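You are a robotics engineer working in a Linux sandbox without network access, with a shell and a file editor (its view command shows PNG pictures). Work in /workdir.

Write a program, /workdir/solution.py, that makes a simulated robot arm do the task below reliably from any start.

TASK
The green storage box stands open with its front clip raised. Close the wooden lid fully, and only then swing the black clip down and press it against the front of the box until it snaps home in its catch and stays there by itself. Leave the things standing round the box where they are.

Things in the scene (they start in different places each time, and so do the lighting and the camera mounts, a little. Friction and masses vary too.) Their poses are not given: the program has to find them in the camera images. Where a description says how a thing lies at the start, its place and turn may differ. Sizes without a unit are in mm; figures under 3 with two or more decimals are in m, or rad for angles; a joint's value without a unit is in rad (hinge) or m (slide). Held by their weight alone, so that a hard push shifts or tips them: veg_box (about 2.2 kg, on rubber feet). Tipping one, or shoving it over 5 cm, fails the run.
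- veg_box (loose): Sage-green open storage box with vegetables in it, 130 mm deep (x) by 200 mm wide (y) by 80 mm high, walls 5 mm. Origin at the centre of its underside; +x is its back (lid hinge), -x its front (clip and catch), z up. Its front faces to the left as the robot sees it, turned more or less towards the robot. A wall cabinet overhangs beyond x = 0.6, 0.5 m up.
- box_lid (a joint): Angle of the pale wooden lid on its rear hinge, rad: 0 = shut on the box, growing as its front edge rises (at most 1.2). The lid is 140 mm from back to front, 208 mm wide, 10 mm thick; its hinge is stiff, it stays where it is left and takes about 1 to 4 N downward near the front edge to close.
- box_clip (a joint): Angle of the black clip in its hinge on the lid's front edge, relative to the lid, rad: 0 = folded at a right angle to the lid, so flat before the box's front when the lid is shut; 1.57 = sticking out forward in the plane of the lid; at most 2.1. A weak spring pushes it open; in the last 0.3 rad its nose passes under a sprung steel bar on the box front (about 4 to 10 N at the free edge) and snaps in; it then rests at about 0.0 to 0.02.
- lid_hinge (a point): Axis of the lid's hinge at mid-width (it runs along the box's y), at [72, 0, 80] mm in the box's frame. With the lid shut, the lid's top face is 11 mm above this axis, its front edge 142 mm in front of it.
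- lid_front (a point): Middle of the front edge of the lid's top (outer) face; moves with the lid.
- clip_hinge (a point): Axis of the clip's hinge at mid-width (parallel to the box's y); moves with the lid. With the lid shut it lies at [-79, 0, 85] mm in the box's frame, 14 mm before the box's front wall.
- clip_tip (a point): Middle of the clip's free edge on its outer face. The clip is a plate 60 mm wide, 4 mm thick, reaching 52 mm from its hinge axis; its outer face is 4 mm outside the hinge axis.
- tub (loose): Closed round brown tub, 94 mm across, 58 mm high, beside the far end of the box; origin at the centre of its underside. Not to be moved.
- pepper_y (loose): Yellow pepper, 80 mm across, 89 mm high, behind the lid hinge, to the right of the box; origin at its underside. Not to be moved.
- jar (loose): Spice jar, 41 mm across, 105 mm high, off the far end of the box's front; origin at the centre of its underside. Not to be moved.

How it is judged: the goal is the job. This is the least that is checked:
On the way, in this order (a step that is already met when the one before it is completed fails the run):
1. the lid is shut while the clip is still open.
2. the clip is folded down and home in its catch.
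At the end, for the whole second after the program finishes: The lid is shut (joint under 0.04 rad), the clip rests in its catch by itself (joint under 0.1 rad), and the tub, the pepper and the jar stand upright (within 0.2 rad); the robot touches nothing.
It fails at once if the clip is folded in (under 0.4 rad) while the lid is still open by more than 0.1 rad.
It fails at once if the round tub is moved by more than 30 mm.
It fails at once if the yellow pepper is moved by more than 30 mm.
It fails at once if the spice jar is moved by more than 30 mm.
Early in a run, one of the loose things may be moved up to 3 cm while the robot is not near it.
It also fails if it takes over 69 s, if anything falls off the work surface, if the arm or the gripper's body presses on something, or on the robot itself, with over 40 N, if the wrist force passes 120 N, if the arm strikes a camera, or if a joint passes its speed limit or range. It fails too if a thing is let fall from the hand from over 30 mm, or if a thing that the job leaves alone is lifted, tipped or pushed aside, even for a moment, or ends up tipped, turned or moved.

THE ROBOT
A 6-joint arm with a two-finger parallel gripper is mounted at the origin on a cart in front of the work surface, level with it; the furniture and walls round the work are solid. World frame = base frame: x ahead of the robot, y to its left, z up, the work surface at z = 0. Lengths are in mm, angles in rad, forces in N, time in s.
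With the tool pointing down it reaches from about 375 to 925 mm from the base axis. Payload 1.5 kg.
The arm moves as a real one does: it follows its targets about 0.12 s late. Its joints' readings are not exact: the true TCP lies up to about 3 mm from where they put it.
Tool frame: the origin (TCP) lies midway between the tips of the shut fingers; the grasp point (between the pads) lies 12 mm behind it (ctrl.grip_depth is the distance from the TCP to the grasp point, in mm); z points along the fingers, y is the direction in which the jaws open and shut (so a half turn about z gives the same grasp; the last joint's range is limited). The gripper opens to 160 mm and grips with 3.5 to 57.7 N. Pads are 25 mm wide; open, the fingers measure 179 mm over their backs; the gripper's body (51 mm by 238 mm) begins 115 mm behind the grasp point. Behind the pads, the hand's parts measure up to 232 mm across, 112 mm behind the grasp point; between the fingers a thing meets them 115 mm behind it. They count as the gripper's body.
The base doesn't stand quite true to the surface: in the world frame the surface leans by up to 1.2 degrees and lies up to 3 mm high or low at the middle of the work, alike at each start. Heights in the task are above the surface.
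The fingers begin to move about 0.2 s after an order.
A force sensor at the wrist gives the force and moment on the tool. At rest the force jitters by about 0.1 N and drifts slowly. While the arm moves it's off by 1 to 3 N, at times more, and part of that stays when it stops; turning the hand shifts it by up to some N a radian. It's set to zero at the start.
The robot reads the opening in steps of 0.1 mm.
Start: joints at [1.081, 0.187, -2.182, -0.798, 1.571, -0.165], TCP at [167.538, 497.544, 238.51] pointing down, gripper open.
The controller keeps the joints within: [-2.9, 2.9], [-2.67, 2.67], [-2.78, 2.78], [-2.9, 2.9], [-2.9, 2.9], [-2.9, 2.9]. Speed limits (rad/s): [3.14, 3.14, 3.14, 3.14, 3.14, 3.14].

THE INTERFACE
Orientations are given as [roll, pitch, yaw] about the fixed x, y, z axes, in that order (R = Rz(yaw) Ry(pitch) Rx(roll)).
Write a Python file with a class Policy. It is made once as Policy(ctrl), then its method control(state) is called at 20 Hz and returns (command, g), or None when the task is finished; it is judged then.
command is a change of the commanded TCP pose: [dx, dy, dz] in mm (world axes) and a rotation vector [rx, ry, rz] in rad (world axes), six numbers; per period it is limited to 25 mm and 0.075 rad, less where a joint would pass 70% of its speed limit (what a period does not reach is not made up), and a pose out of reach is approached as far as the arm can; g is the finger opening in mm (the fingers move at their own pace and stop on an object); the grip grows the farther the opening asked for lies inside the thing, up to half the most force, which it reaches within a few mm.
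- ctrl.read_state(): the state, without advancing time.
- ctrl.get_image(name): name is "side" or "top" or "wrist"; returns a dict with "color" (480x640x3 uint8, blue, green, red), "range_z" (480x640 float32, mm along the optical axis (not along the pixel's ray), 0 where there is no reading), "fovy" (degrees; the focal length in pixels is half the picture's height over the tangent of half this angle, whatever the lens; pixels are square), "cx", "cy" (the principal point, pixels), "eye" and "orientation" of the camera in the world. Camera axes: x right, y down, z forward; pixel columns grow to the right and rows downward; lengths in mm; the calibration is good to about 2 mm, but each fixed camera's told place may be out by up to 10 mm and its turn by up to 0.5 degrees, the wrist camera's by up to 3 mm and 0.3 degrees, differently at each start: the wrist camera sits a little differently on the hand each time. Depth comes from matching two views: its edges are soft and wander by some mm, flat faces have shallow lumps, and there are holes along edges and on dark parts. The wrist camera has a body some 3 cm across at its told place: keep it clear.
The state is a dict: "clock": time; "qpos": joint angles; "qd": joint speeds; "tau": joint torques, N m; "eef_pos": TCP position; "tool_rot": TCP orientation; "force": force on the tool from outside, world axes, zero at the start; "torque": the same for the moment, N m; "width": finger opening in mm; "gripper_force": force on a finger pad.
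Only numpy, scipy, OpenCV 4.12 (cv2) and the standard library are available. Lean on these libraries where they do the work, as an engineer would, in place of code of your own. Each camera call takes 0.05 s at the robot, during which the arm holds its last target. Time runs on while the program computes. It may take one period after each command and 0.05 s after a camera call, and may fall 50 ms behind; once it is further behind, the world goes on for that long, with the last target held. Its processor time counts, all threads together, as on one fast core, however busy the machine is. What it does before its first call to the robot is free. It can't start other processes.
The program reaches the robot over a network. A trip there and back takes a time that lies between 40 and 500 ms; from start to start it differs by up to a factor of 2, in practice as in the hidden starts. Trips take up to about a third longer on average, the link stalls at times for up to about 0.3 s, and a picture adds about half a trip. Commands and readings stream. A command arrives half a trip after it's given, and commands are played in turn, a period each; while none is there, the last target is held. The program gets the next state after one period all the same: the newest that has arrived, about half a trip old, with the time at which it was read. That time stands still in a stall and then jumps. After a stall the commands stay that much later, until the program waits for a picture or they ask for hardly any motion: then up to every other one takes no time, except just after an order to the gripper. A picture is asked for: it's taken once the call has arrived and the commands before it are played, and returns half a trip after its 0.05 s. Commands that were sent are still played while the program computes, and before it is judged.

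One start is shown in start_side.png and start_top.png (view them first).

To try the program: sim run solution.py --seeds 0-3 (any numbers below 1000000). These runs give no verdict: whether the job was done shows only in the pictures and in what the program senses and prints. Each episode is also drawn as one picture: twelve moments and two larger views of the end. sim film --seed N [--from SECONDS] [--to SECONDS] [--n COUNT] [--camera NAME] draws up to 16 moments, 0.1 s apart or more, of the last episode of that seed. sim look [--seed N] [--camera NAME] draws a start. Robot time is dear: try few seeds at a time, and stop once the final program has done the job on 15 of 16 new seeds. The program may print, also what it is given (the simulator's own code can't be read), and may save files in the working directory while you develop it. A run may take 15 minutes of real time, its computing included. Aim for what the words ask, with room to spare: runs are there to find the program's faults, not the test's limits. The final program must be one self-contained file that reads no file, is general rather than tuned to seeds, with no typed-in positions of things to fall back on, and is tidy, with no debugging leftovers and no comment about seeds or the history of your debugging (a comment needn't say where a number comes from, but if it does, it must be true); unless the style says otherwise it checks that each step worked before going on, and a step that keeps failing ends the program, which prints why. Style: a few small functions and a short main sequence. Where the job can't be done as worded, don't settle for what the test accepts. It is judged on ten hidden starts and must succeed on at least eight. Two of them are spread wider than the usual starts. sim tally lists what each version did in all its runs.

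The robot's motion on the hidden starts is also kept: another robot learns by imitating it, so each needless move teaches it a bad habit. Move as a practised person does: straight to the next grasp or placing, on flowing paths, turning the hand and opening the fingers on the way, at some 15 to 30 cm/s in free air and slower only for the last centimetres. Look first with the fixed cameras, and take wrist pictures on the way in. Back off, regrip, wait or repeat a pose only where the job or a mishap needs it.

View /workdir/start_side.png

View /workdir/start_top.png

```bash
cd /workdir; ls -la; sim --help; sim run --help; sim look --help; sim film --help; nproc; python3 -c "import matplotlib; print(matplotlib.__version__)"
```

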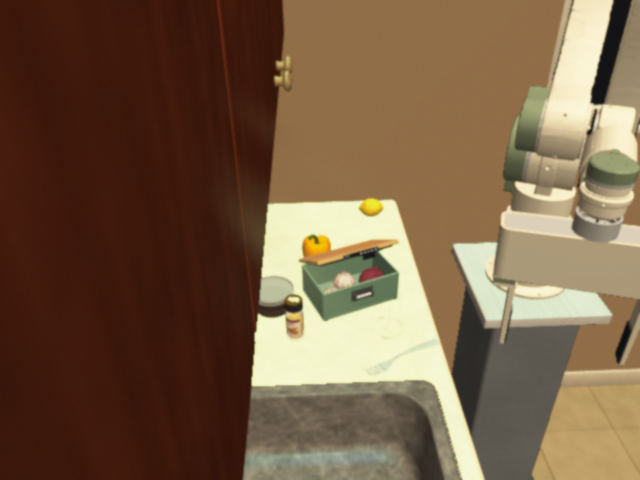

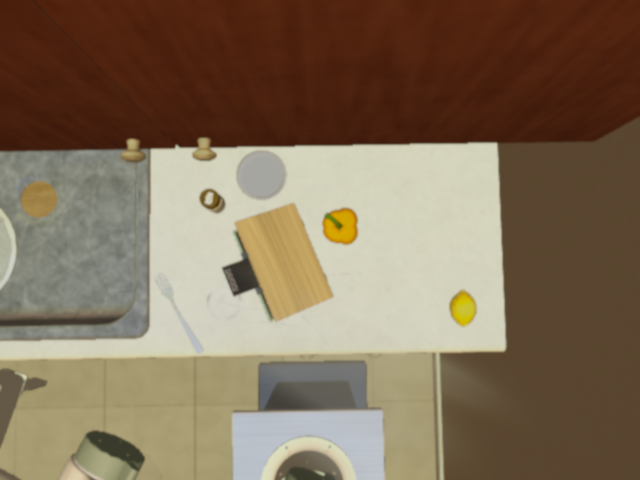

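```text
total 576
drwxr-xr-x  3 agent agent   4096 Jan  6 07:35 .
drwxr-xr-x 23 root  root    4096 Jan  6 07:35 ..
drwxr-xr-x  2 agent agent   4096 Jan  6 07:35 pics
-rw-r--r--  1 agent agent 304170 Jan  1  1970 start_side.png
-rw-r--r--  1 agent agent 269888 Jan  1  1970 start_top.png
usage: sim [-h] {run,look,film,tally} ...

positional arguments:
  {run,look,film,tally}

options:
  -h, --help            show this help message and exit
usage: sim run [-h] [--seeds SEEDS] [--film] program

positional arguments:
  program

options:
  -h, --help     show this help message and exit
  --seeds SEEDS
  --film
usage: sim look [-h] [--seed SEED] [--camera CAMERA]

options:
  -h, --help       show this help message and exit
  --seed SEED
  --camera CAMERA
usage: sim film [-h] [--seed SEED] [--from START] [--to STOP] [--n N]
                [--camera CAMERA]

options:
  -h, --help       show this help message and exit
  --seed SEED
  --from START
  --to STOP
  --n N
  --camera CAMERA
4
Traceback (most recent call last):
  File "<string>", line 1, in <module>
    import matplotlib; print(matplotlib.__version__)
    ^^^^^^^^^^^^^^^^^
ModuleNotFoundError: No module named 'matplotlib'
```

```bash
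cd /workdir; mkdir -p data; cat > grab.py <<'E'
import pickle, time, os, numpy as np
class Policy:
    def __init__(s, ctrl):
        s.c=ctrl
        d={n:ctrl.get_image(n) for n in ('top','side','wrist')}
        d['state']=ctrl.read_state()
        k=len(os.listdir('data'))
        pickle.dump(d,open(f'data/s{k}.pkl','wb'))
        print(k,[a for a in dir(ctrl) if a[0]!='_'],ctrl.grip_depth,d['state'])
        for n in ('top','side','wrist'):
            print(n,{k:v for k,v in d[n].items() if k not in('color','range_z')})
    def control(s,st): return None
E
sim run grab.py --seeds 0-5; ls pics data
```

```text
seed 0: ran (2.49 s)
  peaks (forces smoothed over 0.04 s; joint_speed as a share of its limit): {'wrist_N': 0.06, 'joint_speed': 0.0}
  printed:
    1 ['MotionError', 'get_image', 'grip_depth', 'read_state'] 11.5 {'clock': 1.0667, 'qpos': array([ 1.08071881,  0.18700118, -2.18150698, -0.79186129,  1.57080675,
           -0.16520189]), 'qd': array([-0.00018755,  0.00096648, -0.00108486,  0.00146458, -0.0004186 ,
           -0.00036501]), 'tau': array([ 2.91099680e-01, -3.47037888e+01,  2.15269948e+01, -4.98592863e+00,
            6.53317237e-03,  7.08869276e-03]), 'eef_pos': array([166.81687399, 496.10712842, 237.30544397]), 'tool_rot': array([-3.14062023,  0.00576918,  1.24592347]), 'force': array([-0.04500788, -0.05046381,  0.03928719]), 'torque': array([ 0.00080193, -0.00111107, -0.00278606]), 'gripper_force': 0.0, 'width': 160.00799999999998}
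    top {'fovy': 38.77611610131944, 'cx': 321.5518254519808, 'cy': 229.81609953205256, 'eye': array([ 415.96695642,  -23.82536584, 1447.83443275]), 'orientation': array([-3.05239206,  0.0046407 , -1.57094747])}
    side {'fovy': 48.248310318613804, 'cx': 315.64510735503364, 'cy': 233.28090372816192, 'eye': array([ 545.1138297 , 1083.1148709 ,  834.03140522]), 'orientation': array([-2.1262511 ,  0.01706149,  3.1017896 ])}
    wrist {'fovy': 59.100625066998795, 'cx': 323.2722558728075, 'cy': 232.09867277001302, 'eye': array([179.61909401, 562.95792838, 435.33916443]), 'orientation': array([ 2.91958602e+00,  8.49667183e-04, -3.24055717e-01])}
seed 1: ran (2.4 s)
  peaks (forces smoothed over 0.04 s; joint_speed as a share of its limit): {'wrist_N': 0.06, 'joint_speed': 0.0}
  printed:
    2 ['MotionError', 'get_image', 'grip_depth', 'read_state'] 11.5 {'clock': 1.0, 'qpos': array([ 1.08071905,  0.18699848, -2.18150368, -0.79186081,  1.57080647,
           -0.16519992]), 'qd': array([-0.00013459,  0.0002425 ,  0.00027439,  0.00032819, -0.00072209,
            0.00032659]), 'tau': array([ 2.87395111e-01, -3.47047160e+01,  2.15229590e+01, -4.99248179e+00,
            5.58877046e-03,  1.05900132e-03]), 'eef_pos': array([166.81768637, 496.10876145, 237.3081855 ]), 'tool_rot': array([-3.14062142,  0.00576378,  1.24592174]), 'force': array([-0.06072428,  0.00211478,  0.16221201]), 'torque': array([0.002352  , 0.00052072, 0.02440357]), 'gripper_force': 0.0, 'width': 160.00799999999998}
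    top {'fovy': 38.77611610131944, 'cx': 321.5518254519808, 'cy': 229.81609953205256, 'eye': array([ 410.86509903,  -32.96009425, 1440.07416912]), 'orientation': array([-3.07669829,  0.00328917, -1.58994112])}
    side {'fovy': 48.248310318613804, 'cx': 315.64510735503364, 'cy': 233.28090372816192, 'eye': array([ 562.59489523, 1087.54904117,  857.89894588]), 'orientation': array([-2.14035683,  0.01418606,  3.08493075])}
    wrist {'fovy': 59.100625066998795, 'cx': 323.2722558728075, 'cy': 232.09867277001302, 'eye': array([179.61817288, 562.95821533, 435.33819577]), 'orientation': array([ 2.91958548e+00,  8.50150790e-04, -3.24055725e-01])}
seed 2: ran (2.42 s)
  peaks (forces smoothed over 0.04 s; joint_speed as a share of its limit): {'wrist_N': 0.06, 'joint_speed': 0.0}
  printed:
    0 ['MotionError', 'get_image', 'grip_depth', 'read_state'] 11.5 {'clock': 1.0083, 'qpos': array([ 1.08072092,  0.18699946, -2.18150294, -0.79186216,  1.57080717,
           -0.1651994 ]), 'qd': array([-0.00025941,  0.00033237, -0.00075348, -0.00092733, -0.00064703,
            0.00057919]), 'tau': array([ 2.93948875e-01, -3.47034041e+01,  2.15289698e+01, -4.98691559e+00,
            1.01459294e-02, -1.11762111e-03]), 'eef_pos': array([166.8169014 , 496.10974033, 237.30828331]), 'tool_rot': array([-3.14062092,  0.00576257,  1.24592308]), 'force': array([-0.06738575, -0.08475149, -0.02942183]), 'torque': array([0.00366743, 0.01842789, 0.0032177 ]), 'gripper_force': 0.0, 'width': 160.00799999999998}
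    top {'fovy': 38.77611610131944, 'cx': 321.5518254519808, 'cy': 229.81609953205256, 'eye': array([ 400.34582695,  -42.59573299, 1473.26249597]), 'orientation': array([-3.05352111,  0.01248182, -1.60072768])}
    side {'fovy': 48.248310318613804, 'cx': 315.64510735503364, 'cy': 233.28090372816192, 'eye': array([ 568.818037  , 1084.98551398,  853.73368932]), 'orientation': array([-2.14508311,  0.03179594,  3.09578093])}
    wrist {'fovy': 59.100625066998795, 'cx': 323.2722558728075, 'cy': 232.09867277001302, 'eye': array([179.62127293, 562.95721485, 435.33927023]), 'orientation': array([ 2.91958520e+00,  8.49981076e-04, -3.24055840e-01])}
seed 3: ran (2.7 s)
  peaks (forces smoothed over 0.04 s; joint_speed as a share of its limit): {'wrist_N': 0.06, 'joint_speed': 0.0}
  printed:
    3 ['MotionError', 'get_image', 'grip_depth', 'read_state'] 11.5 {'clock': 1.2417, 'qpos': array([ 1.08071753,  0.18699975, -2.18150644, -0.79186101,  1.57080524,
           -0.16519714]), 'qd': array([ 3.02023335e-05, -6.36470328e-04,  6.00546354e-04,  2.90914634e-04,
           -1.04990797e-04,  6.51837419e-05]), 'tau': array([ 2.96157873e-01, -3.47016446e+01,  2.15210526e+01, -4.99304019e+00,
            5.40610065e-03, -4.14765173e-03]), 'eef_pos': array([166.81803934, 496.10702449, 237.30636359]), 'tool_rot': array([-3.14062203,  0.00576777,  1.24591744]), 'force': array([-0.07069664, -0.04224542,  0.03879298]), 'torque': array([ 0.01627356,  0.00189502, -0.00038047]), 'gripper_force': 0.0, 'width': 160.00799999999998}
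    top {'fovy': 38.77611610131944, 'cx': 321.5518254519808, 'cy': 229.81609953205256, 'eye': array([ 415.18316555,  -42.73792137, 1467.46719997]), 'orientation': array([-3.06908964,  0.00717726, -1.58310714])}
    side {'fovy': 48.248310318613804, 'cx': 315.64510735503364, 'cy': 233.28090372816192, 'eye': array([ 544.48745283, 1084.33104898,  850.90691021]), 'orientation': array([-2.14496931, -0.01231544,  3.1311036 ])}
    wrist {'fovy': 59.100625066998795, 'cx': 323.2722558728075, 'cy': 232.09867277001302, 'eye': array([179.62004791, 562.9578925 , 435.33832545]), 'orientation': array([ 2.91958580e+00,  8.50130852e-04, -3.24055845e-01])}
seed 4: ran (2.39 s)
  peaks (forces smoothed over 0.04 s; joint_speed as a share of its limit): {'wrist_N': 0.06, 'joint_speed': 0.0}
  printed:
    4 ['MotionError', 'get_image', 'grip_depth', 'read_state'] 11.5 {'clock': 0.975, 'qpos': array([ 1.08072098,  0.18700004, -2.18150463, -0.79186194,  1.57080808,
           -0.16519636]), 'qd': array([-0.00076641,  0.00068925, -0.00088753,  0.00057549,  0.00058974,
            0.00048081]), 'tau': array([ 2.95119122e-01, -3.46991954e+01,  2.15374912e+01, -4.98785283e+00,
           -5.25974799e-04, -4.82883275e-04]), 'eef_pos': array([166.81618152, 496.10899544, 237.3071986 ]), 'tool_rot': array([-3.14061963,  0.00576488,  1.24592011]), 'force': array([-0.00747781, -0.02528582,  0.17121745]), 'torque': array([-0.00361426,  0.00598969, -0.02021403]), 'gripper_force': 0.0, 'width': 160.00799999999998}
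    top {'fovy': 38.77611610131944, 'cx': 321.5518254519808, 'cy': 229.81609953205256, 'eye': array([ 413.61639426,  -34.31189762, 1434.86869999]), 'orientation': array([-3.04905872e+00,  2.04305571e-03, -1.60580880e+00])}
    side {'fovy': 48.248310318613804, 'cx': 315.64510735503364, 'cy': 233.28090372816192, 'eye': array([ 552.36474167, 1087.44614105,  859.04009036]), 'orientation': array([-2.1295331 , -0.0169423 ,  3.13595403])}
    wrist {'fovy': 59.100625066998795, 'cx': 323.2722558728075, 'cy': 232.09867277001302, 'eye': array([179.61662637, 562.95863423, 435.33793021]), 'orientation': array([ 2.91958548e+00,  8.50150790e-04, -3.24055725e-01])}
seed 5: ran (2.95 s)
  peaks (forces smoothed over 0.04 s; joint_speed as a share of its limit): {'wrist_N': 0.06, 'joint_speed': 0.0}
  printed:
    5 ['MotionError', 'get_image', 'grip_depth', 'read_state'] 11.5 {'clock': 1.4833, 'qpos': array([ 1.08071906,  0.1869974 , -2.18150514, -0.79186209,  1.57081034,
           -0.16520195]), 'qd': array([ 1.15972146e-03, -3.89821180e-05,  6.16992441e-04,  1.92114713e-04,
            1.98965493e-04,  5.30905536e-04]), 'tau': array([ 2.94226875e-01, -3.47039815e+01,  2.15295252e+01, -4.98740924e+00,
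            6.88310326e-03,  6.09223230e-03]), 'eef_pos': array([166.81661199, 496.10900987, 237.30837018]), 'tool_rot': array([-3.14061775,  0.00576225,  1.24592377]), 'force': array([-0.04221979, -0.17530164, -0.02058266]), 'torque': array([-0.00028298,  0.01038174, -0.00031229]), 'gripper_force': 0.0, 'width': 160.00799999999998}
    top {'fovy': 38.77611610131944, 'cx': 321.5518254519808, 'cy': 229.81609953205256, 'eye': array([ 387.97071509,  -35.66434512, 1467.20751337]), 'orientation': array([-3.04189227,  0.00403477, -1.59375611])}
    side {'fovy': 48.248310318613804, 'cx': 315.64510735503364, 'cy': 233.28090372816192, 'eye': array([ 572.4703677 , 1077.86731091,  845.02366727]), 'orientation': array([-2.14943717,  0.02673546,  3.07248481])}
    wrist {'fovy': 59.100625066998795, 'cx': 323.2722558728075, 'cy': 232.09867277001302, 'eye': array([179.62203976, 562.95705827, 435.33985048]), 'orientation': array([ 2.91958587e+00,  8.50053301e-04, -3.24055849e-01])}
6 run
data:
s0.pkl
s1.pkl
s2.pkl
s3.pkl
s4.pkl
s5.pkl

pics:
```

```bash
cd /workdir; cat > viz.py <<'E'
import pickle, numpy as np, cv2
from scipy.spatial.transform import Rotation as Rot
def cloud(im):
    z=im['range_z']; f=240/np.tan(np.radians(im['fovy'])/2)
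    v,u=np.mgrid[:480,:640]
    p=np.dstack([(u-im['cx'])*z/f,(v-im['cy'])*z/f,z])
    return p@Rot.from_euler('xyz',im['orientation']).as_matrix().T+im['eye']
if __name__=='__main__':
  rows=[]
  for k in range(6):
    d=pickle.load(open(f'data/s{k}.pkl','rb'))
    r=[]
    for n,(y0,x0) in (('top',(130,170)),('side',(170,230))):
        im=d[n]; P=cloud(im)
        h=cv2.applyColorMap(np.clip((P[...,2]+20)*255/240,0,255).astype('u1'),cv2.COLORMAP_TURBO); h[im['range_z']==0]=0
        for a in (im['color'],h): r.append(cv2.resize(a[y0:y0+220,x0:x0+220],None,fx=2,fy=2,interpolation=cv2.INTER_NEAREST))
    rows.append(np.hstack(r))
  cv2.imwrite('a.png',np.vstack(rows[:3]));cv2.imwrite('b.png',np.vstack(rows[3:]))
  cv2.imwrite('c.png',d['wrist']['color'])
E
python3 viz.py
```

View /workdir/a.png

View /workdir/b.png

View /workdir/c.png

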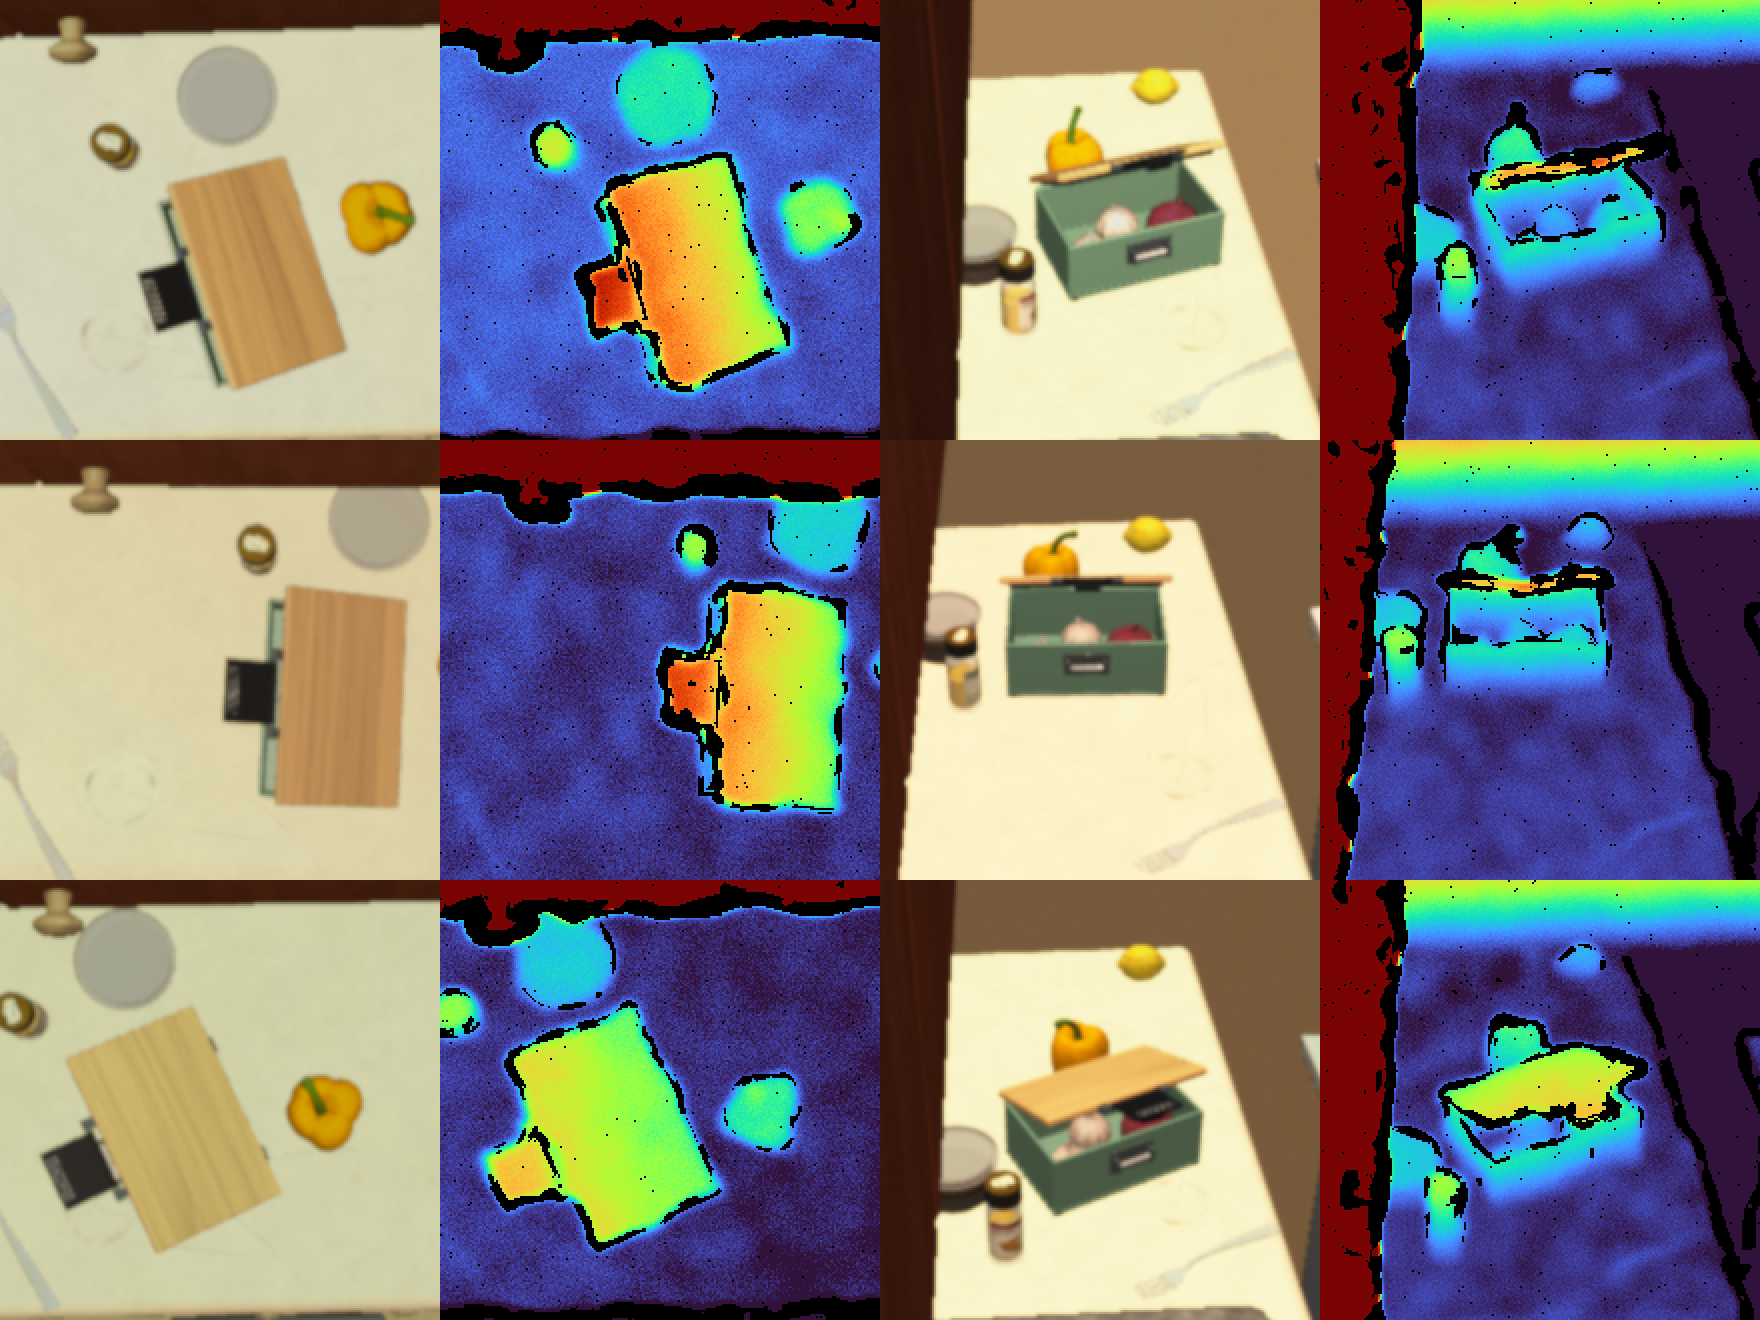

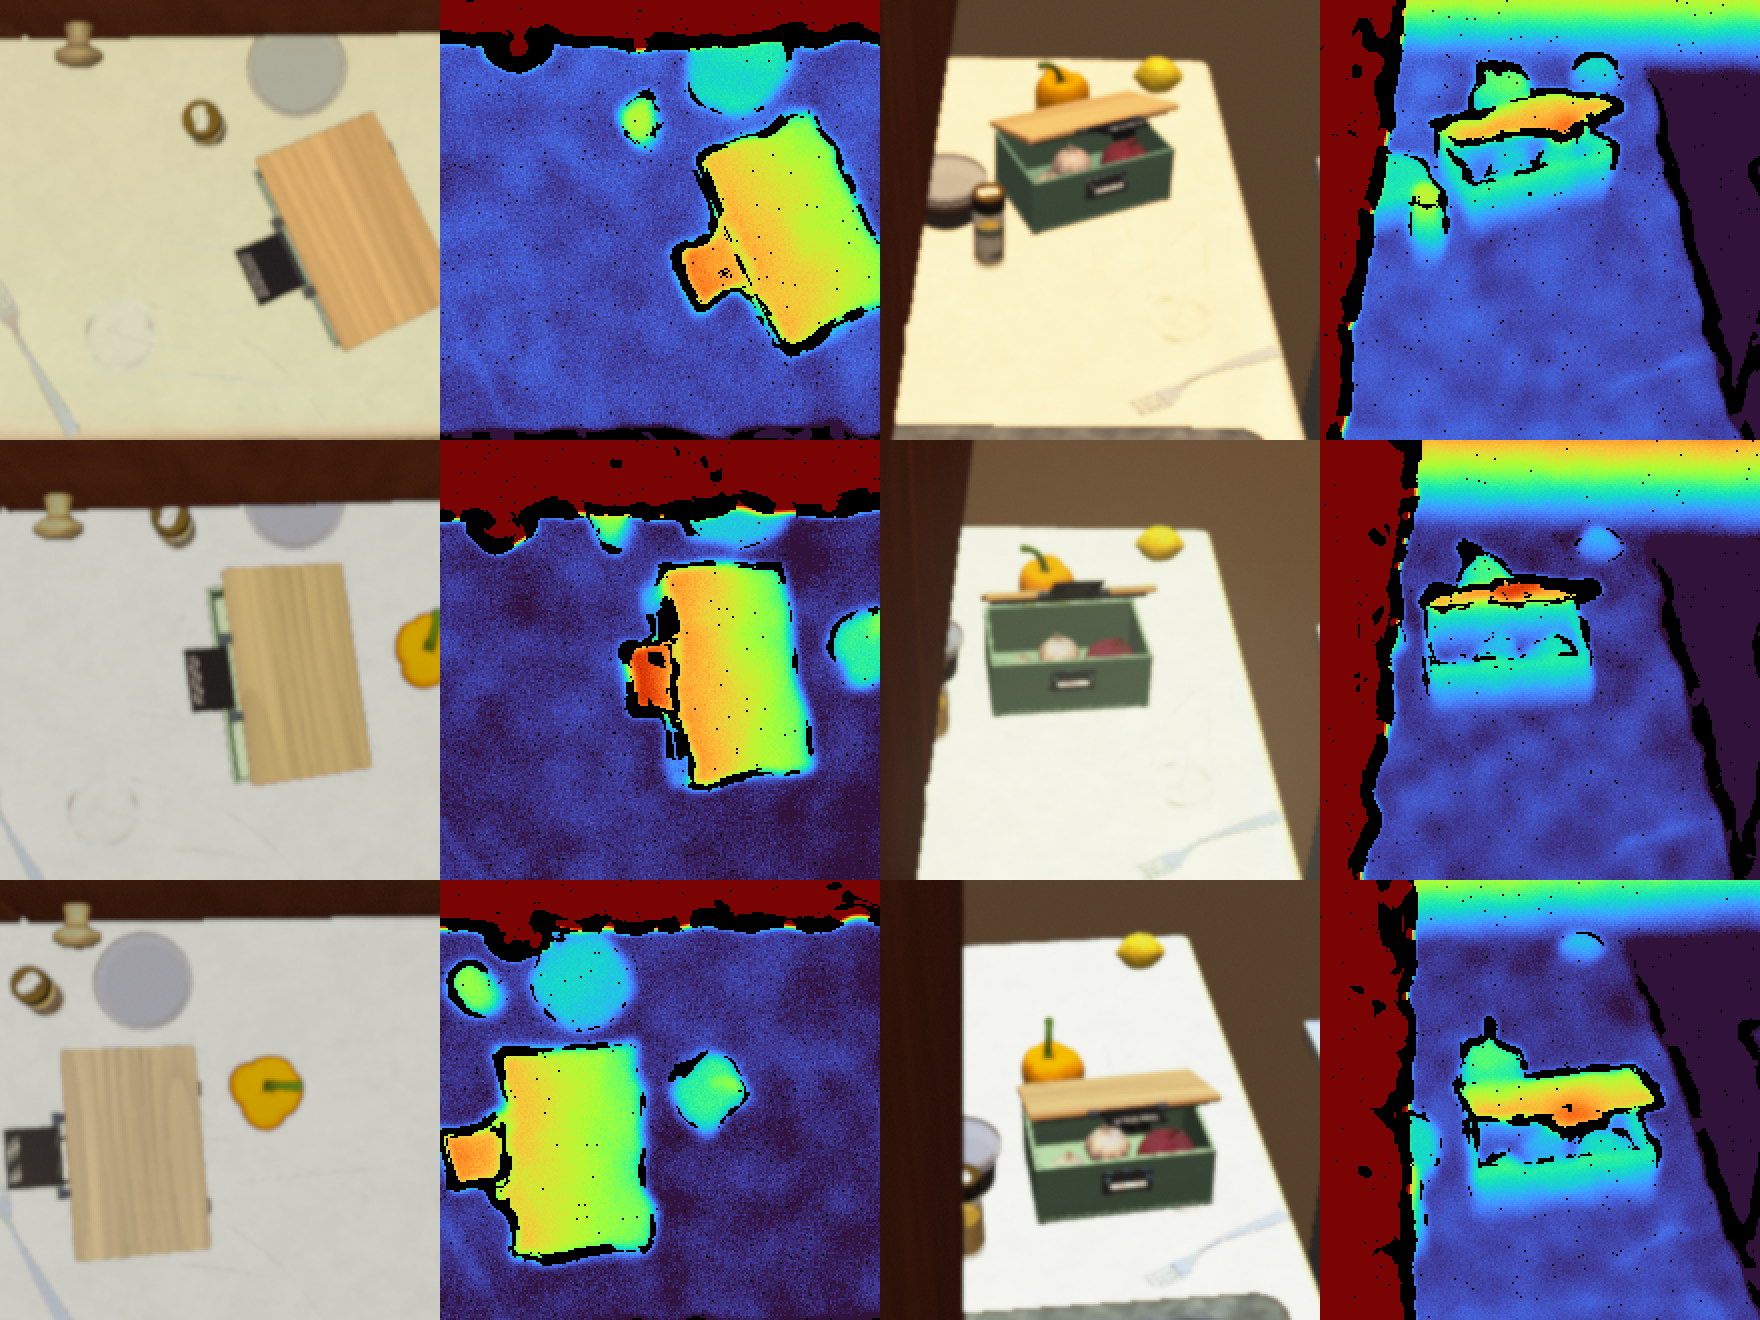

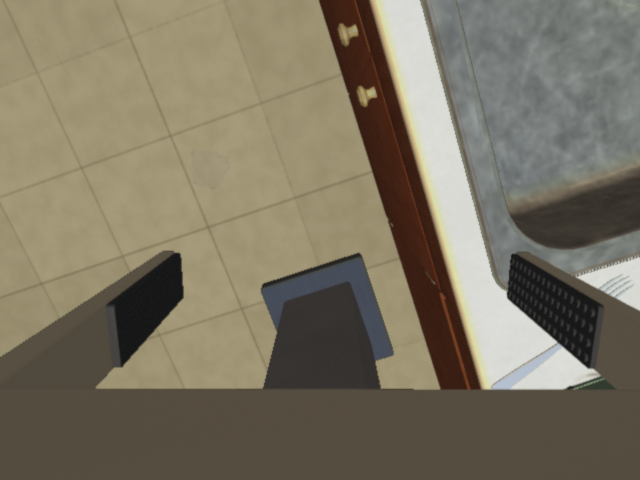

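```bash
cd /workdir; cat > an.py <<'E'
from viz import *
np.set_printoptions(precision=2,suppress=True,linewidth=150)
for k in range(6):
    d=pickle.load(open(f'data/s{k}.pkl','rb')); im=d['top']; P=cloud(im); ok=im['range_z']>0
    hsv=cv2.cvtColor(im['color'],cv2.COLOR_BGR2HSV)
    m=ok&(P[...,2]>65)&(P[...,2]<260)&(P[...,0]>250)&(hsv[...,0]>8)&(hsv[...,0]<30)&(hsv[...,1]>45)&(hsv[...,1]<200)&(hsv[...,2]>80)
    m=cv2.morphologyEx(m.astype('u1'),cv2.MORPH_CLOSE,np.ones((3,3)))
    n,l,s,c=cv2.connectedComponentsWithStats(m); j=1+s[1:,4].argmax()
    mm=(cv2.erode((l==j).astype('u1'),np.ones((7,7)))>0)&ok
    p=P[mm]; c=p.mean(0); u,sv,vt=np.linalg.svd(p-c,full_matrices=False); nn=vt[2]*np.sign(vt[2,2])
    print(k,np.sort(s[1:,4])[::-1][:3],c,'ang',np.arccos(nn[2]).round(2),'yaw',np.arctan2(nn[1],nn[0]).round(2),'rms',(sv[2]/len(p)**.5).round(1),'hsv',np.percentile(hsv[mm],[1,50,99],axis=0).T.ravel())
    t=ok&(abs(P[...,2])<25)&(P[...,0]>300)&(abs(P[...,1])<250)
    A=np.c_[P[t][:,0]-450,P[t][:,1],np.ones(t.sum())]; print('   table',np.linalg.lstsq(A,P[t][:,2],rcond=None)[0]*[100,100,1],np.median(hsv[t],0),np.percentile(P[t][:,0],[0.5,99.5]))
    h=ok&(P[...,2]>400)&(P[...,0]>450)
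    q=P[h]; kn=q[q[:,0]<np.percentile(q[:,0],.3)]; print('   cab',np.percentile(q[:,0],[.1,1,5,50]),np.percentile(q[:,2],[.1,1]),np.percentile(kn,[10,90],axis=0).ravel())
E
python3 an.py
```

```text
0 [6688 6108  261] [ 455.58 -422.33  170.11] ang 1.56 yaw -1.57 rms 3.3 hsv [ 16.  16.  17. 120. 122. 124. 114. 115. 115.]
   table [1.33 1.   4.32] [ 28.  40. 214.] [301.37 702.73]
   cab [452.09 470.52 548.93 598.59] [403.6  435.49] [ 450.59 -430.56  438.51  455.57 -424.07  600.55]
1 [7051 6054  138] [ 464.18 -427.84  173.75] ang 1.56 yaw -1.57 rms 2.8 hsv [ 16.  16.  17. 115. 118. 120. 104. 104. 105.]
   table [ 1.19  0.49 -8.18] [ 24.  61. 221.] [301.75 696.87]
   cab [452.63 477.87 589.17 600.97] [403.42 432.76] [ 450.77 -430.89  418.43  457.35 -427.49  551.54]
2 [6855 3858  237] [455.8  100.27 104.14] ang 0.32 yaw -1.27 rms 4.5 hsv [ 22.  23.  23. 121. 124. 126. 184. 196. 205.]
   table [  0.71   2.5  -10.96] [ 30.  49. 209.] [301.37 682.61]
   cab [452.05 469.6  549.72 588.65] [403.97 436.73] [ 450.59 -423.54  425.87  455.45 -417.5   586.89]
3 [6769 6342  255] [ 453.77 -433.85  166.7 ] ang 1.57 yaw 1.58 rms 2.8 hsv [ 15.  15.  16. 110. 113. 116.  80.  81.  82.]
   table [1.25 0.06 0.29] [ 27.  51. 218.] [301.34 685.59]
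   cab [452.29 472.26 557.44 595.14] [403.89 437.07] [ 450.77 -438.23  428.3   456.09 -431.24  592.48]
4 [5984  110   10] [506.06 -27.3  119.85] ang 0.6 yaw -1.47 rms 3.4 hsv [ 20.  20.  21. 105. 109. 112. 179. 188. 201.]
   table [  1.46   1.04 -11.24] [ 27.  11. 205.] [301.46 678.55]
   cab [452.39 474.12 563.84 588.77] [403.63 437.46] [ 450.71 -426.13  427.52  456.42 -418.41  577.78]
5 [6512  240   18] [458.42 136.92 109.54] ang 0.42 yaw -1.57 rms 3.9 hsv [ 19.  19.  20.  76.  81.  84. 176. 184. 200.]
   table [  1.77   2.21 -10.43] [ 30.  10. 204.] [301.49 698.41]
   cab [452.18 470.75 550.26 593.48] [404.97 439.25] [ 450.64 -431.89  425.02  455.82 -427.19  599.67]
```

```bash
cd /workdir; cat > an2.py <<'E'
from viz import *
np.set_printoptions(precision=1,suppress=True,linewidth=150)
def view(P,C,ax,lo,n=(1000,1000)):
    im=np.full((n[1],n[0],3),255,'u1')
    u=(P[:,ax[0]]-lo[0]).astype(int); v=n[1]-1-(P[:,ax[1]]-lo[1]).astype(int)
    k=(u>=0)&(u<n[0]-1)&(v>=0)&(v<n[1]-1)
    for a in (0,1):
      for b in (0,1): im[v[k]+a,u[k]+b]=C[k]
    for t in range(0,1000,100):
        cv2.line(im,(t,0),(t,999),(200,200,200));cv2.line(im,(0,999-t),(999,999-t),(200,200,200))
        cv2.putText(im,str(t+lo[0]),(t,990),0,.4,(255,0,0));cv2.putText(im,str(t+lo[1]),(0,999-t),0,.4,(255,0,0))
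    return im
d=pickle.load(open('data/s0.pkl','rb'))
P=[];C=[]
for n in('top','side'):
    im=d[n];ok=im['range_z']>0;P.append(cloud(im)[ok]);C.append(im['color'][ok])
P=np.vstack(P);C=np.vstack(C);k=(P[:,1]>-380)&(P[:,2]>-50);P=P[k];C=C[k]
cv2.imwrite('a.png',np.hstack([view(P,C,(0,2),(-200,-100)),view(P,C,(1,2),(-300,-100))]))
E
python3 an2.py
```

View /workdir/a.png

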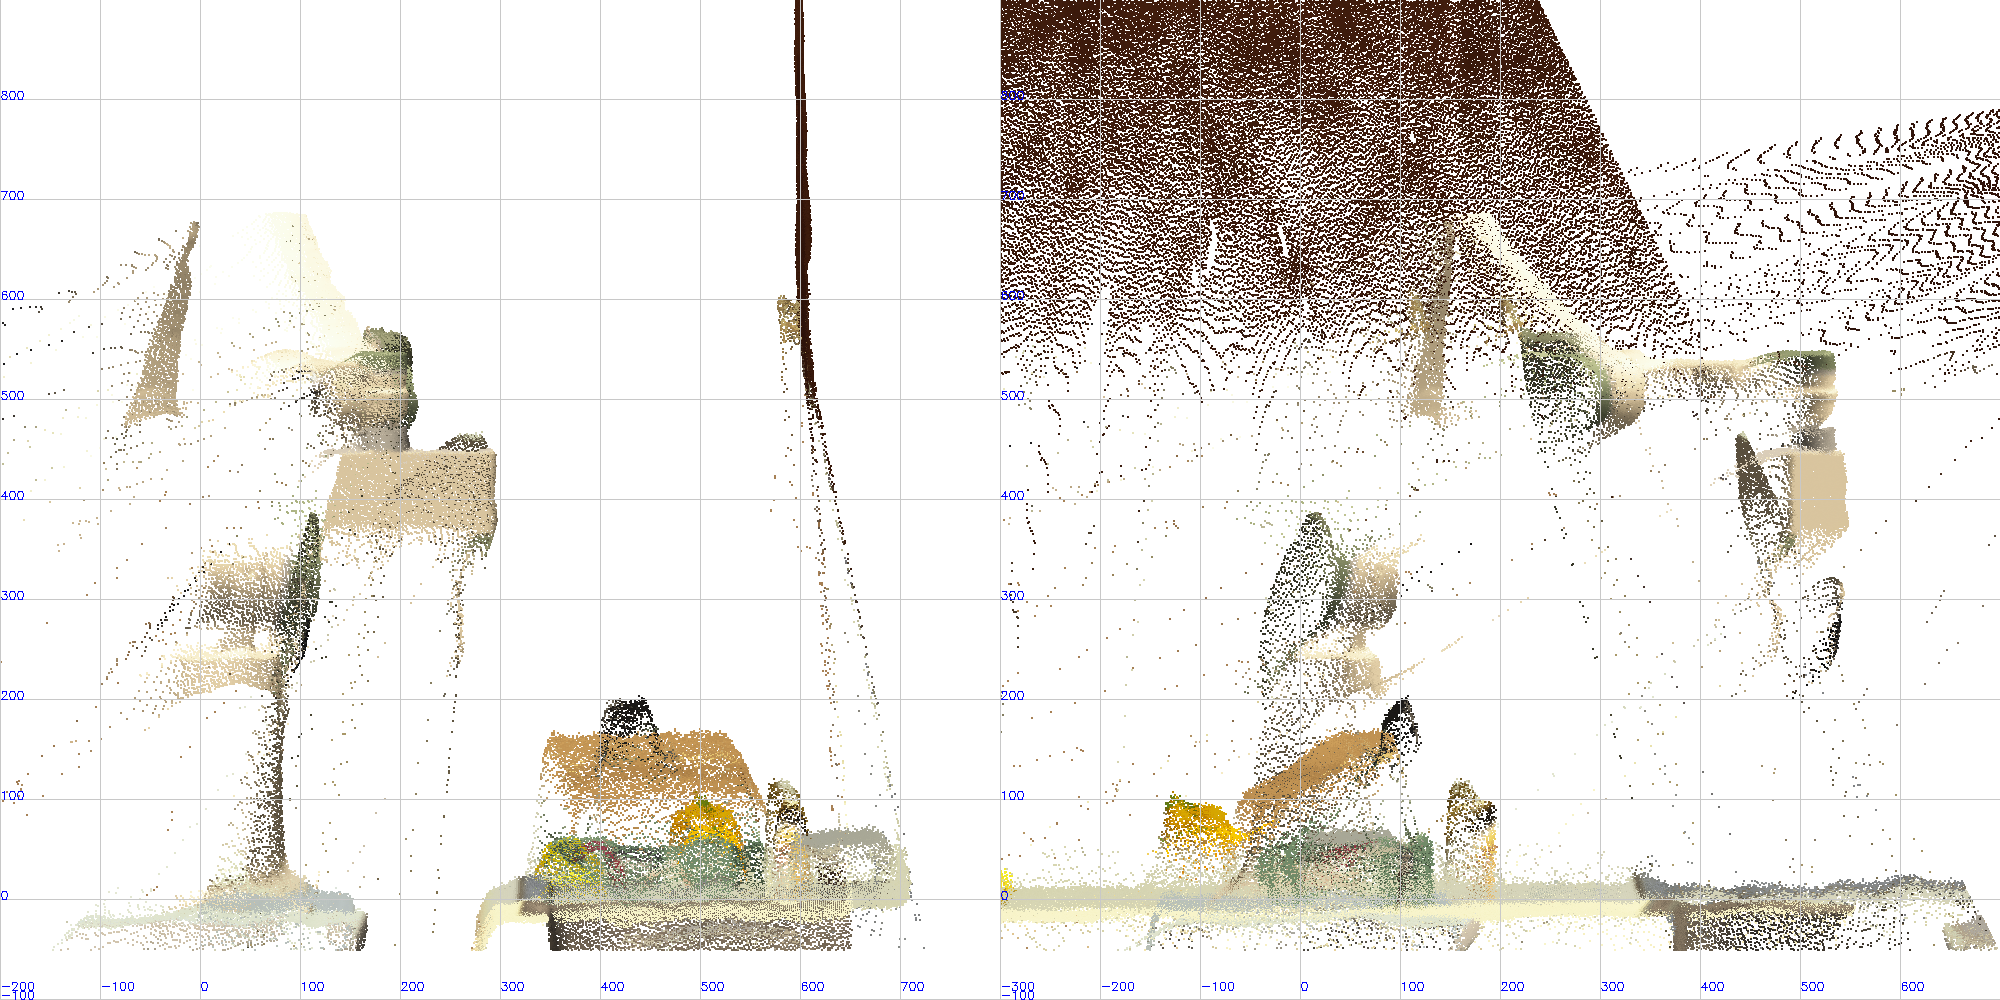

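```bash
cd /workdir; cat > solution.py <<'E'
"""Shut the storage box's lid with the closed fingertips, then fold its clip into the catch."""
from dataclasses import dataclass

import cv2
import numpy as np
from scipy.interpolate import CubicSpline
from scipy.optimize import least_squares
from scipy.spatial.transform import Rotation, Slerp

cv2.setNumThreads(1)

PERIOD = 0.05

# The box, in its own frame (mm): +x is its back, z is up.
LID_HINGE = np.array([72.0, 0.0, 80.0])
CLIP_HINGE = np.array([-79.0, 0.0, 85.0])
LID_CORNERS = np.array([[x, y, z] for x in (-142, -2) for y in (-104, 104) for z in (1, 11)], float)
LID_FACE = 11.0        # the lid's top face above its hinge axis
CLIP_FACE = 4.0        # the clip's outer face outside its hinge axis


class Failure(Exception):
    """A step did not work."""


@dataclass
class Box:
    origin: np.ndarray
    rot: Rotation
    lid: float

    def world(self, points):
        return self.origin + self.rot.apply(points)

    def local(self, points):
        return self.rot.apply(points - self.origin, inverse=True)


def swing(angle):
    """Rotation about the box's y axis that raises whatever points forward."""
    return Rotation.from_rotvec([0.0, angle, 0.0])


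# ---------------------------------------------------------------- seeing

class View:
    """One picture, with its pixels as points in the world."""

    def __init__(self, image):
        self.color, depth = image["color"], image["range_z"]
        self.eye = np.asarray(image["eye"])
        self.axes = Rotation.from_euler("xyz", image["orientation"]).as_matrix()
        self.focal = depth.shape[0] / 2 / np.tan(np.radians(image["fovy"]) / 2)
        self.centre = np.array([image["cx"], image["cy"]])
        rows, cols = np.indices(depth.shape, dtype=np.float32)
        rays = np.dstack([cols - image["cx"], rows - image["cy"], np.full_like(depth, self.focal)])
        self.points = (rays * (depth / self.focal)[..., None]) @ self.axes.T + self.eye
        self.valid = depth > 0

    def project(self, points):
        seen = (points - self.eye) @ self.axes
        return self.centre + self.focal * seen[:, :2] / seen[:, 2:]


def fit_plane(points):
    """Centre and upward normal of the plane through most of the points."""
    near = points
    for _ in range(5):
        centre = near.mean(0)
        normal = np.linalg.eigh(np.cov(near.T))[1][:, 0]
        gap = np.abs((points - centre) @ normal)
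        near = points[gap <= 3 * np.median(gap)]
    return centre, normal * np.sign(normal[2])


def lid_pixels(view):
    """Mask of the lid: the largest wood-coloured patch that faces up at a lid's height."""
    hue, sat, val = cv2.split(cv2.cvtColor(view.color, cv2.COLOR_BGR2HSV))
    wood = (hue > 7) & (hue < 32) & (sat > 35) & (sat < 190) & (val > 100)
    height = view.points[..., 2]
    raised = wood & view.valid & (height > 65) & (height < 235)
    raised = cv2.morphologyEx(raised.astype(np.uint8), cv2.MORPH_CLOSE, np.ones((3, 3)))
    _, labels, stats, _ = cv2.connectedComponentsWithStats(cv2.erode(raised, np.ones((7, 7))))
    for label in 1 + np.argsort(-stats[1:, cv2.CC_STAT_AREA]):
        core = labels == label
        points = view.points[core & view.valid]
        if len(points) < 600:
            break
        if fit_plane(points[::len(points) // 600])[1][2] > 0.3 and 120 < np.ptp(points, axis=0).max() < 280:
            lab = cv2.cvtColor(view.color, cv2.COLOR_BGR2LAB).astype(np.float32)
            unlike = np.linalg.norm((lab - np.median(lab[core], axis=0)) * [0.3, 1, 1], axis=2)
            markers = np.where(core & (unlike < 8), 1, np.where(unlike > 16, 2, 0)).astype(np.int32)
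            return cv2.watershed(view.color, markers) == 1
    raise Failure("the lid is not to be seen")


def locate_box(image):
    """Stand a model of the box on the work surface and fit its lid to the picture's outline and depth."""
    view = View(image)
    mask = lid_pixels(view)
    face = view.points[(cv2.erode(mask.astype(np.uint8), np.ones((9, 9))) > 0) & view.valid]
    face = face[::max(1, len(face) // 300)]
    outline = max(cv2.findContours(mask.astype(np.uint8), cv2.RETR_EXTERNAL, cv2.CHAIN_APPROX_NONE)[0], key=len)
    outline = outline[::max(1, len(outline) // 300), 0].astype(float)
    centre, normal = fit_plane(face)

    ground = view.points[::4, ::4][view.valid[::4, ::4]]
    foot, up = fit_plane(ground[(np.abs(ground[:, 2]) < 25) & (np.linalg.norm(ground - centre, axis=1) < 280)])
    level = Rotation.align_vectors([up], [[0, 0, 1]])[0]
    pixel = np.linalg.norm(centre - view.eye) / view.focal

    def model(p):
        return Box(foot + level.apply([p[0], p[1], 0]), level * Rotation.from_rotvec([0, 0, p[2]]), p[3])

    def misfit(p):
        box = model(p)
        corners = view.project(box.world(LID_HINGE + swing(box.lid).apply(LID_CORNERS)))
        hull = corners[cv2.convexHull(corners.astype(np.float32), returnPoints=False)[:, 0]]
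        edge = np.roll(hull, -1, axis=0) - hull
        outward = edge[:, ::-1] * [1, -1] / np.linalg.norm(edge, axis=1, keepdims=True)
        outside = (outline @ outward.T - (hull * outward).sum(1)).max(1) + 1
        above = swing(-box.lid).apply(box.local(face) - LID_HINGE)[:, 2] - LID_FACE
        return np.r_[outside * pixel, above / 3]

    sides = cv2.boxPoints(cv2.minAreaRect(face[:, :2].astype(np.float32)))
    long_side = max(sides[1] - sides[0], sides[2] - sides[1], key=np.linalg.norm)
    yaw = np.arctan2(long_side[1], long_side[0]) % np.pi - np.pi / 2
    yaw = (yaw + np.pi) % np.pi - np.pi          # the box's back points to the robot's right
    p = np.r_[(centre - foot)[:2], yaw, np.arccos(normal @ up)]
    for scale in (5.0, 1.0):
        p = least_squares(misfit, p, loss="cauchy", f_scale=scale, x_scale=[1, 1, .01, .01], max_nfev=20, ftol=1e-4).x
    DBG.update(mask=mask, view=view, res=misfit(p), n=len(outline), up=up, foot=foot)
    return model(p)
DBG={}
E
cat > t1.py <<'E'
import pickle,time,sys,numpy as np,cv2, solution as S
np.set_printoptions(precision=3,suppress=True,linewidth=150)
def show(im,crop=True):
    t=time.process_time(); b=S.locate_box(im); t=time.process_time()-t
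    D=S.DBG; r=D['res']; n=D['n']
    print(b.origin.round(1),'yaw %.3f lid %.3f'%(b.rot.as_euler('xyz')[2],b.lid),'up',D['up'],'t %.2f'%t,'inl %.2f'%(abs(r[:n])<3).mean(),'edge med %.2f'%np.median(r[:n]),'dz %.1f %.1f'%(3*np.median(r[n:]),3*r[n:].std()))
    c=im['color'].copy(); m=D['mask'].astype('u1'); s=3 if crop else 1
    c[(m-cv2.erode(m,np.ones((3,3))))>0]=(255,0,0)
    c=cv2.resize(c,None,fx=s,fy=s,interpolation=cv2.INTER_NEAREST)
    q=D['view'].project(b.world(S.LID_HINGE+S.swing(b.lid).apply(S.LID_CORNERS)))
    cv2.polylines(c,[cv2.convexHull(((q+.5)*s).astype('i4'))],True,(0,0,255))
    if crop:
        u,v=(q.mean(0)*s).astype(int); c=c[v-240:v+240,u-240:u+240]
    return c
if __name__=='__main__':
    o=[show(pickle.load(open(f'data/s{k}.pkl','rb'))['top']) for k in range(6)]
    cv2.imwrite('a.png',np.vstack([np.hstack(o[:3]),np.hstack(o[3:])]))
E
python3 t1.py
```

View /workdir/a.png

```text
[451.9  37.4   4.4] yaw -1.290 lid 0.633 up [-0.021 -0.011  1.   ] t 0.15 inl 0.50 edge med -2.68 dz -0.5 3.7
[479.6 -38.2  -9.4] yaw -1.620 lid 0.612 up [-0.008 -0.008  1.   ] t 0.05 inl 1.00 edge med -0.61 dz -0.6 4.1
[452.1 104.7 -10.4] yaw -1.144 lid 0.339 up [-0.001 -0.015  1.   ] t 0.04 inl 1.00 edge med -0.98 dz -0.9 4.3
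[481.9 -79.8  -0.5] yaw -1.148 lid 0.459 up [-0.012  0.     1.   ] t 0.04 inl 1.00 edge med -0.96 dz -2.2 4.0
[508.   -8.1 -11.5] yaw -1.459 lid 0.637 up [-0.011 -0.019  1.   ] t 0.04 inl 0.81 edge med -0.68 dz -2.3 3.6
[459.  145.8 -10.5] yaw -1.507 lid 0.432 up [-0.017 -0.008  1.   ] t 0.04 inl 1.00 edge med -0.65 dz -1.3 3.9
```

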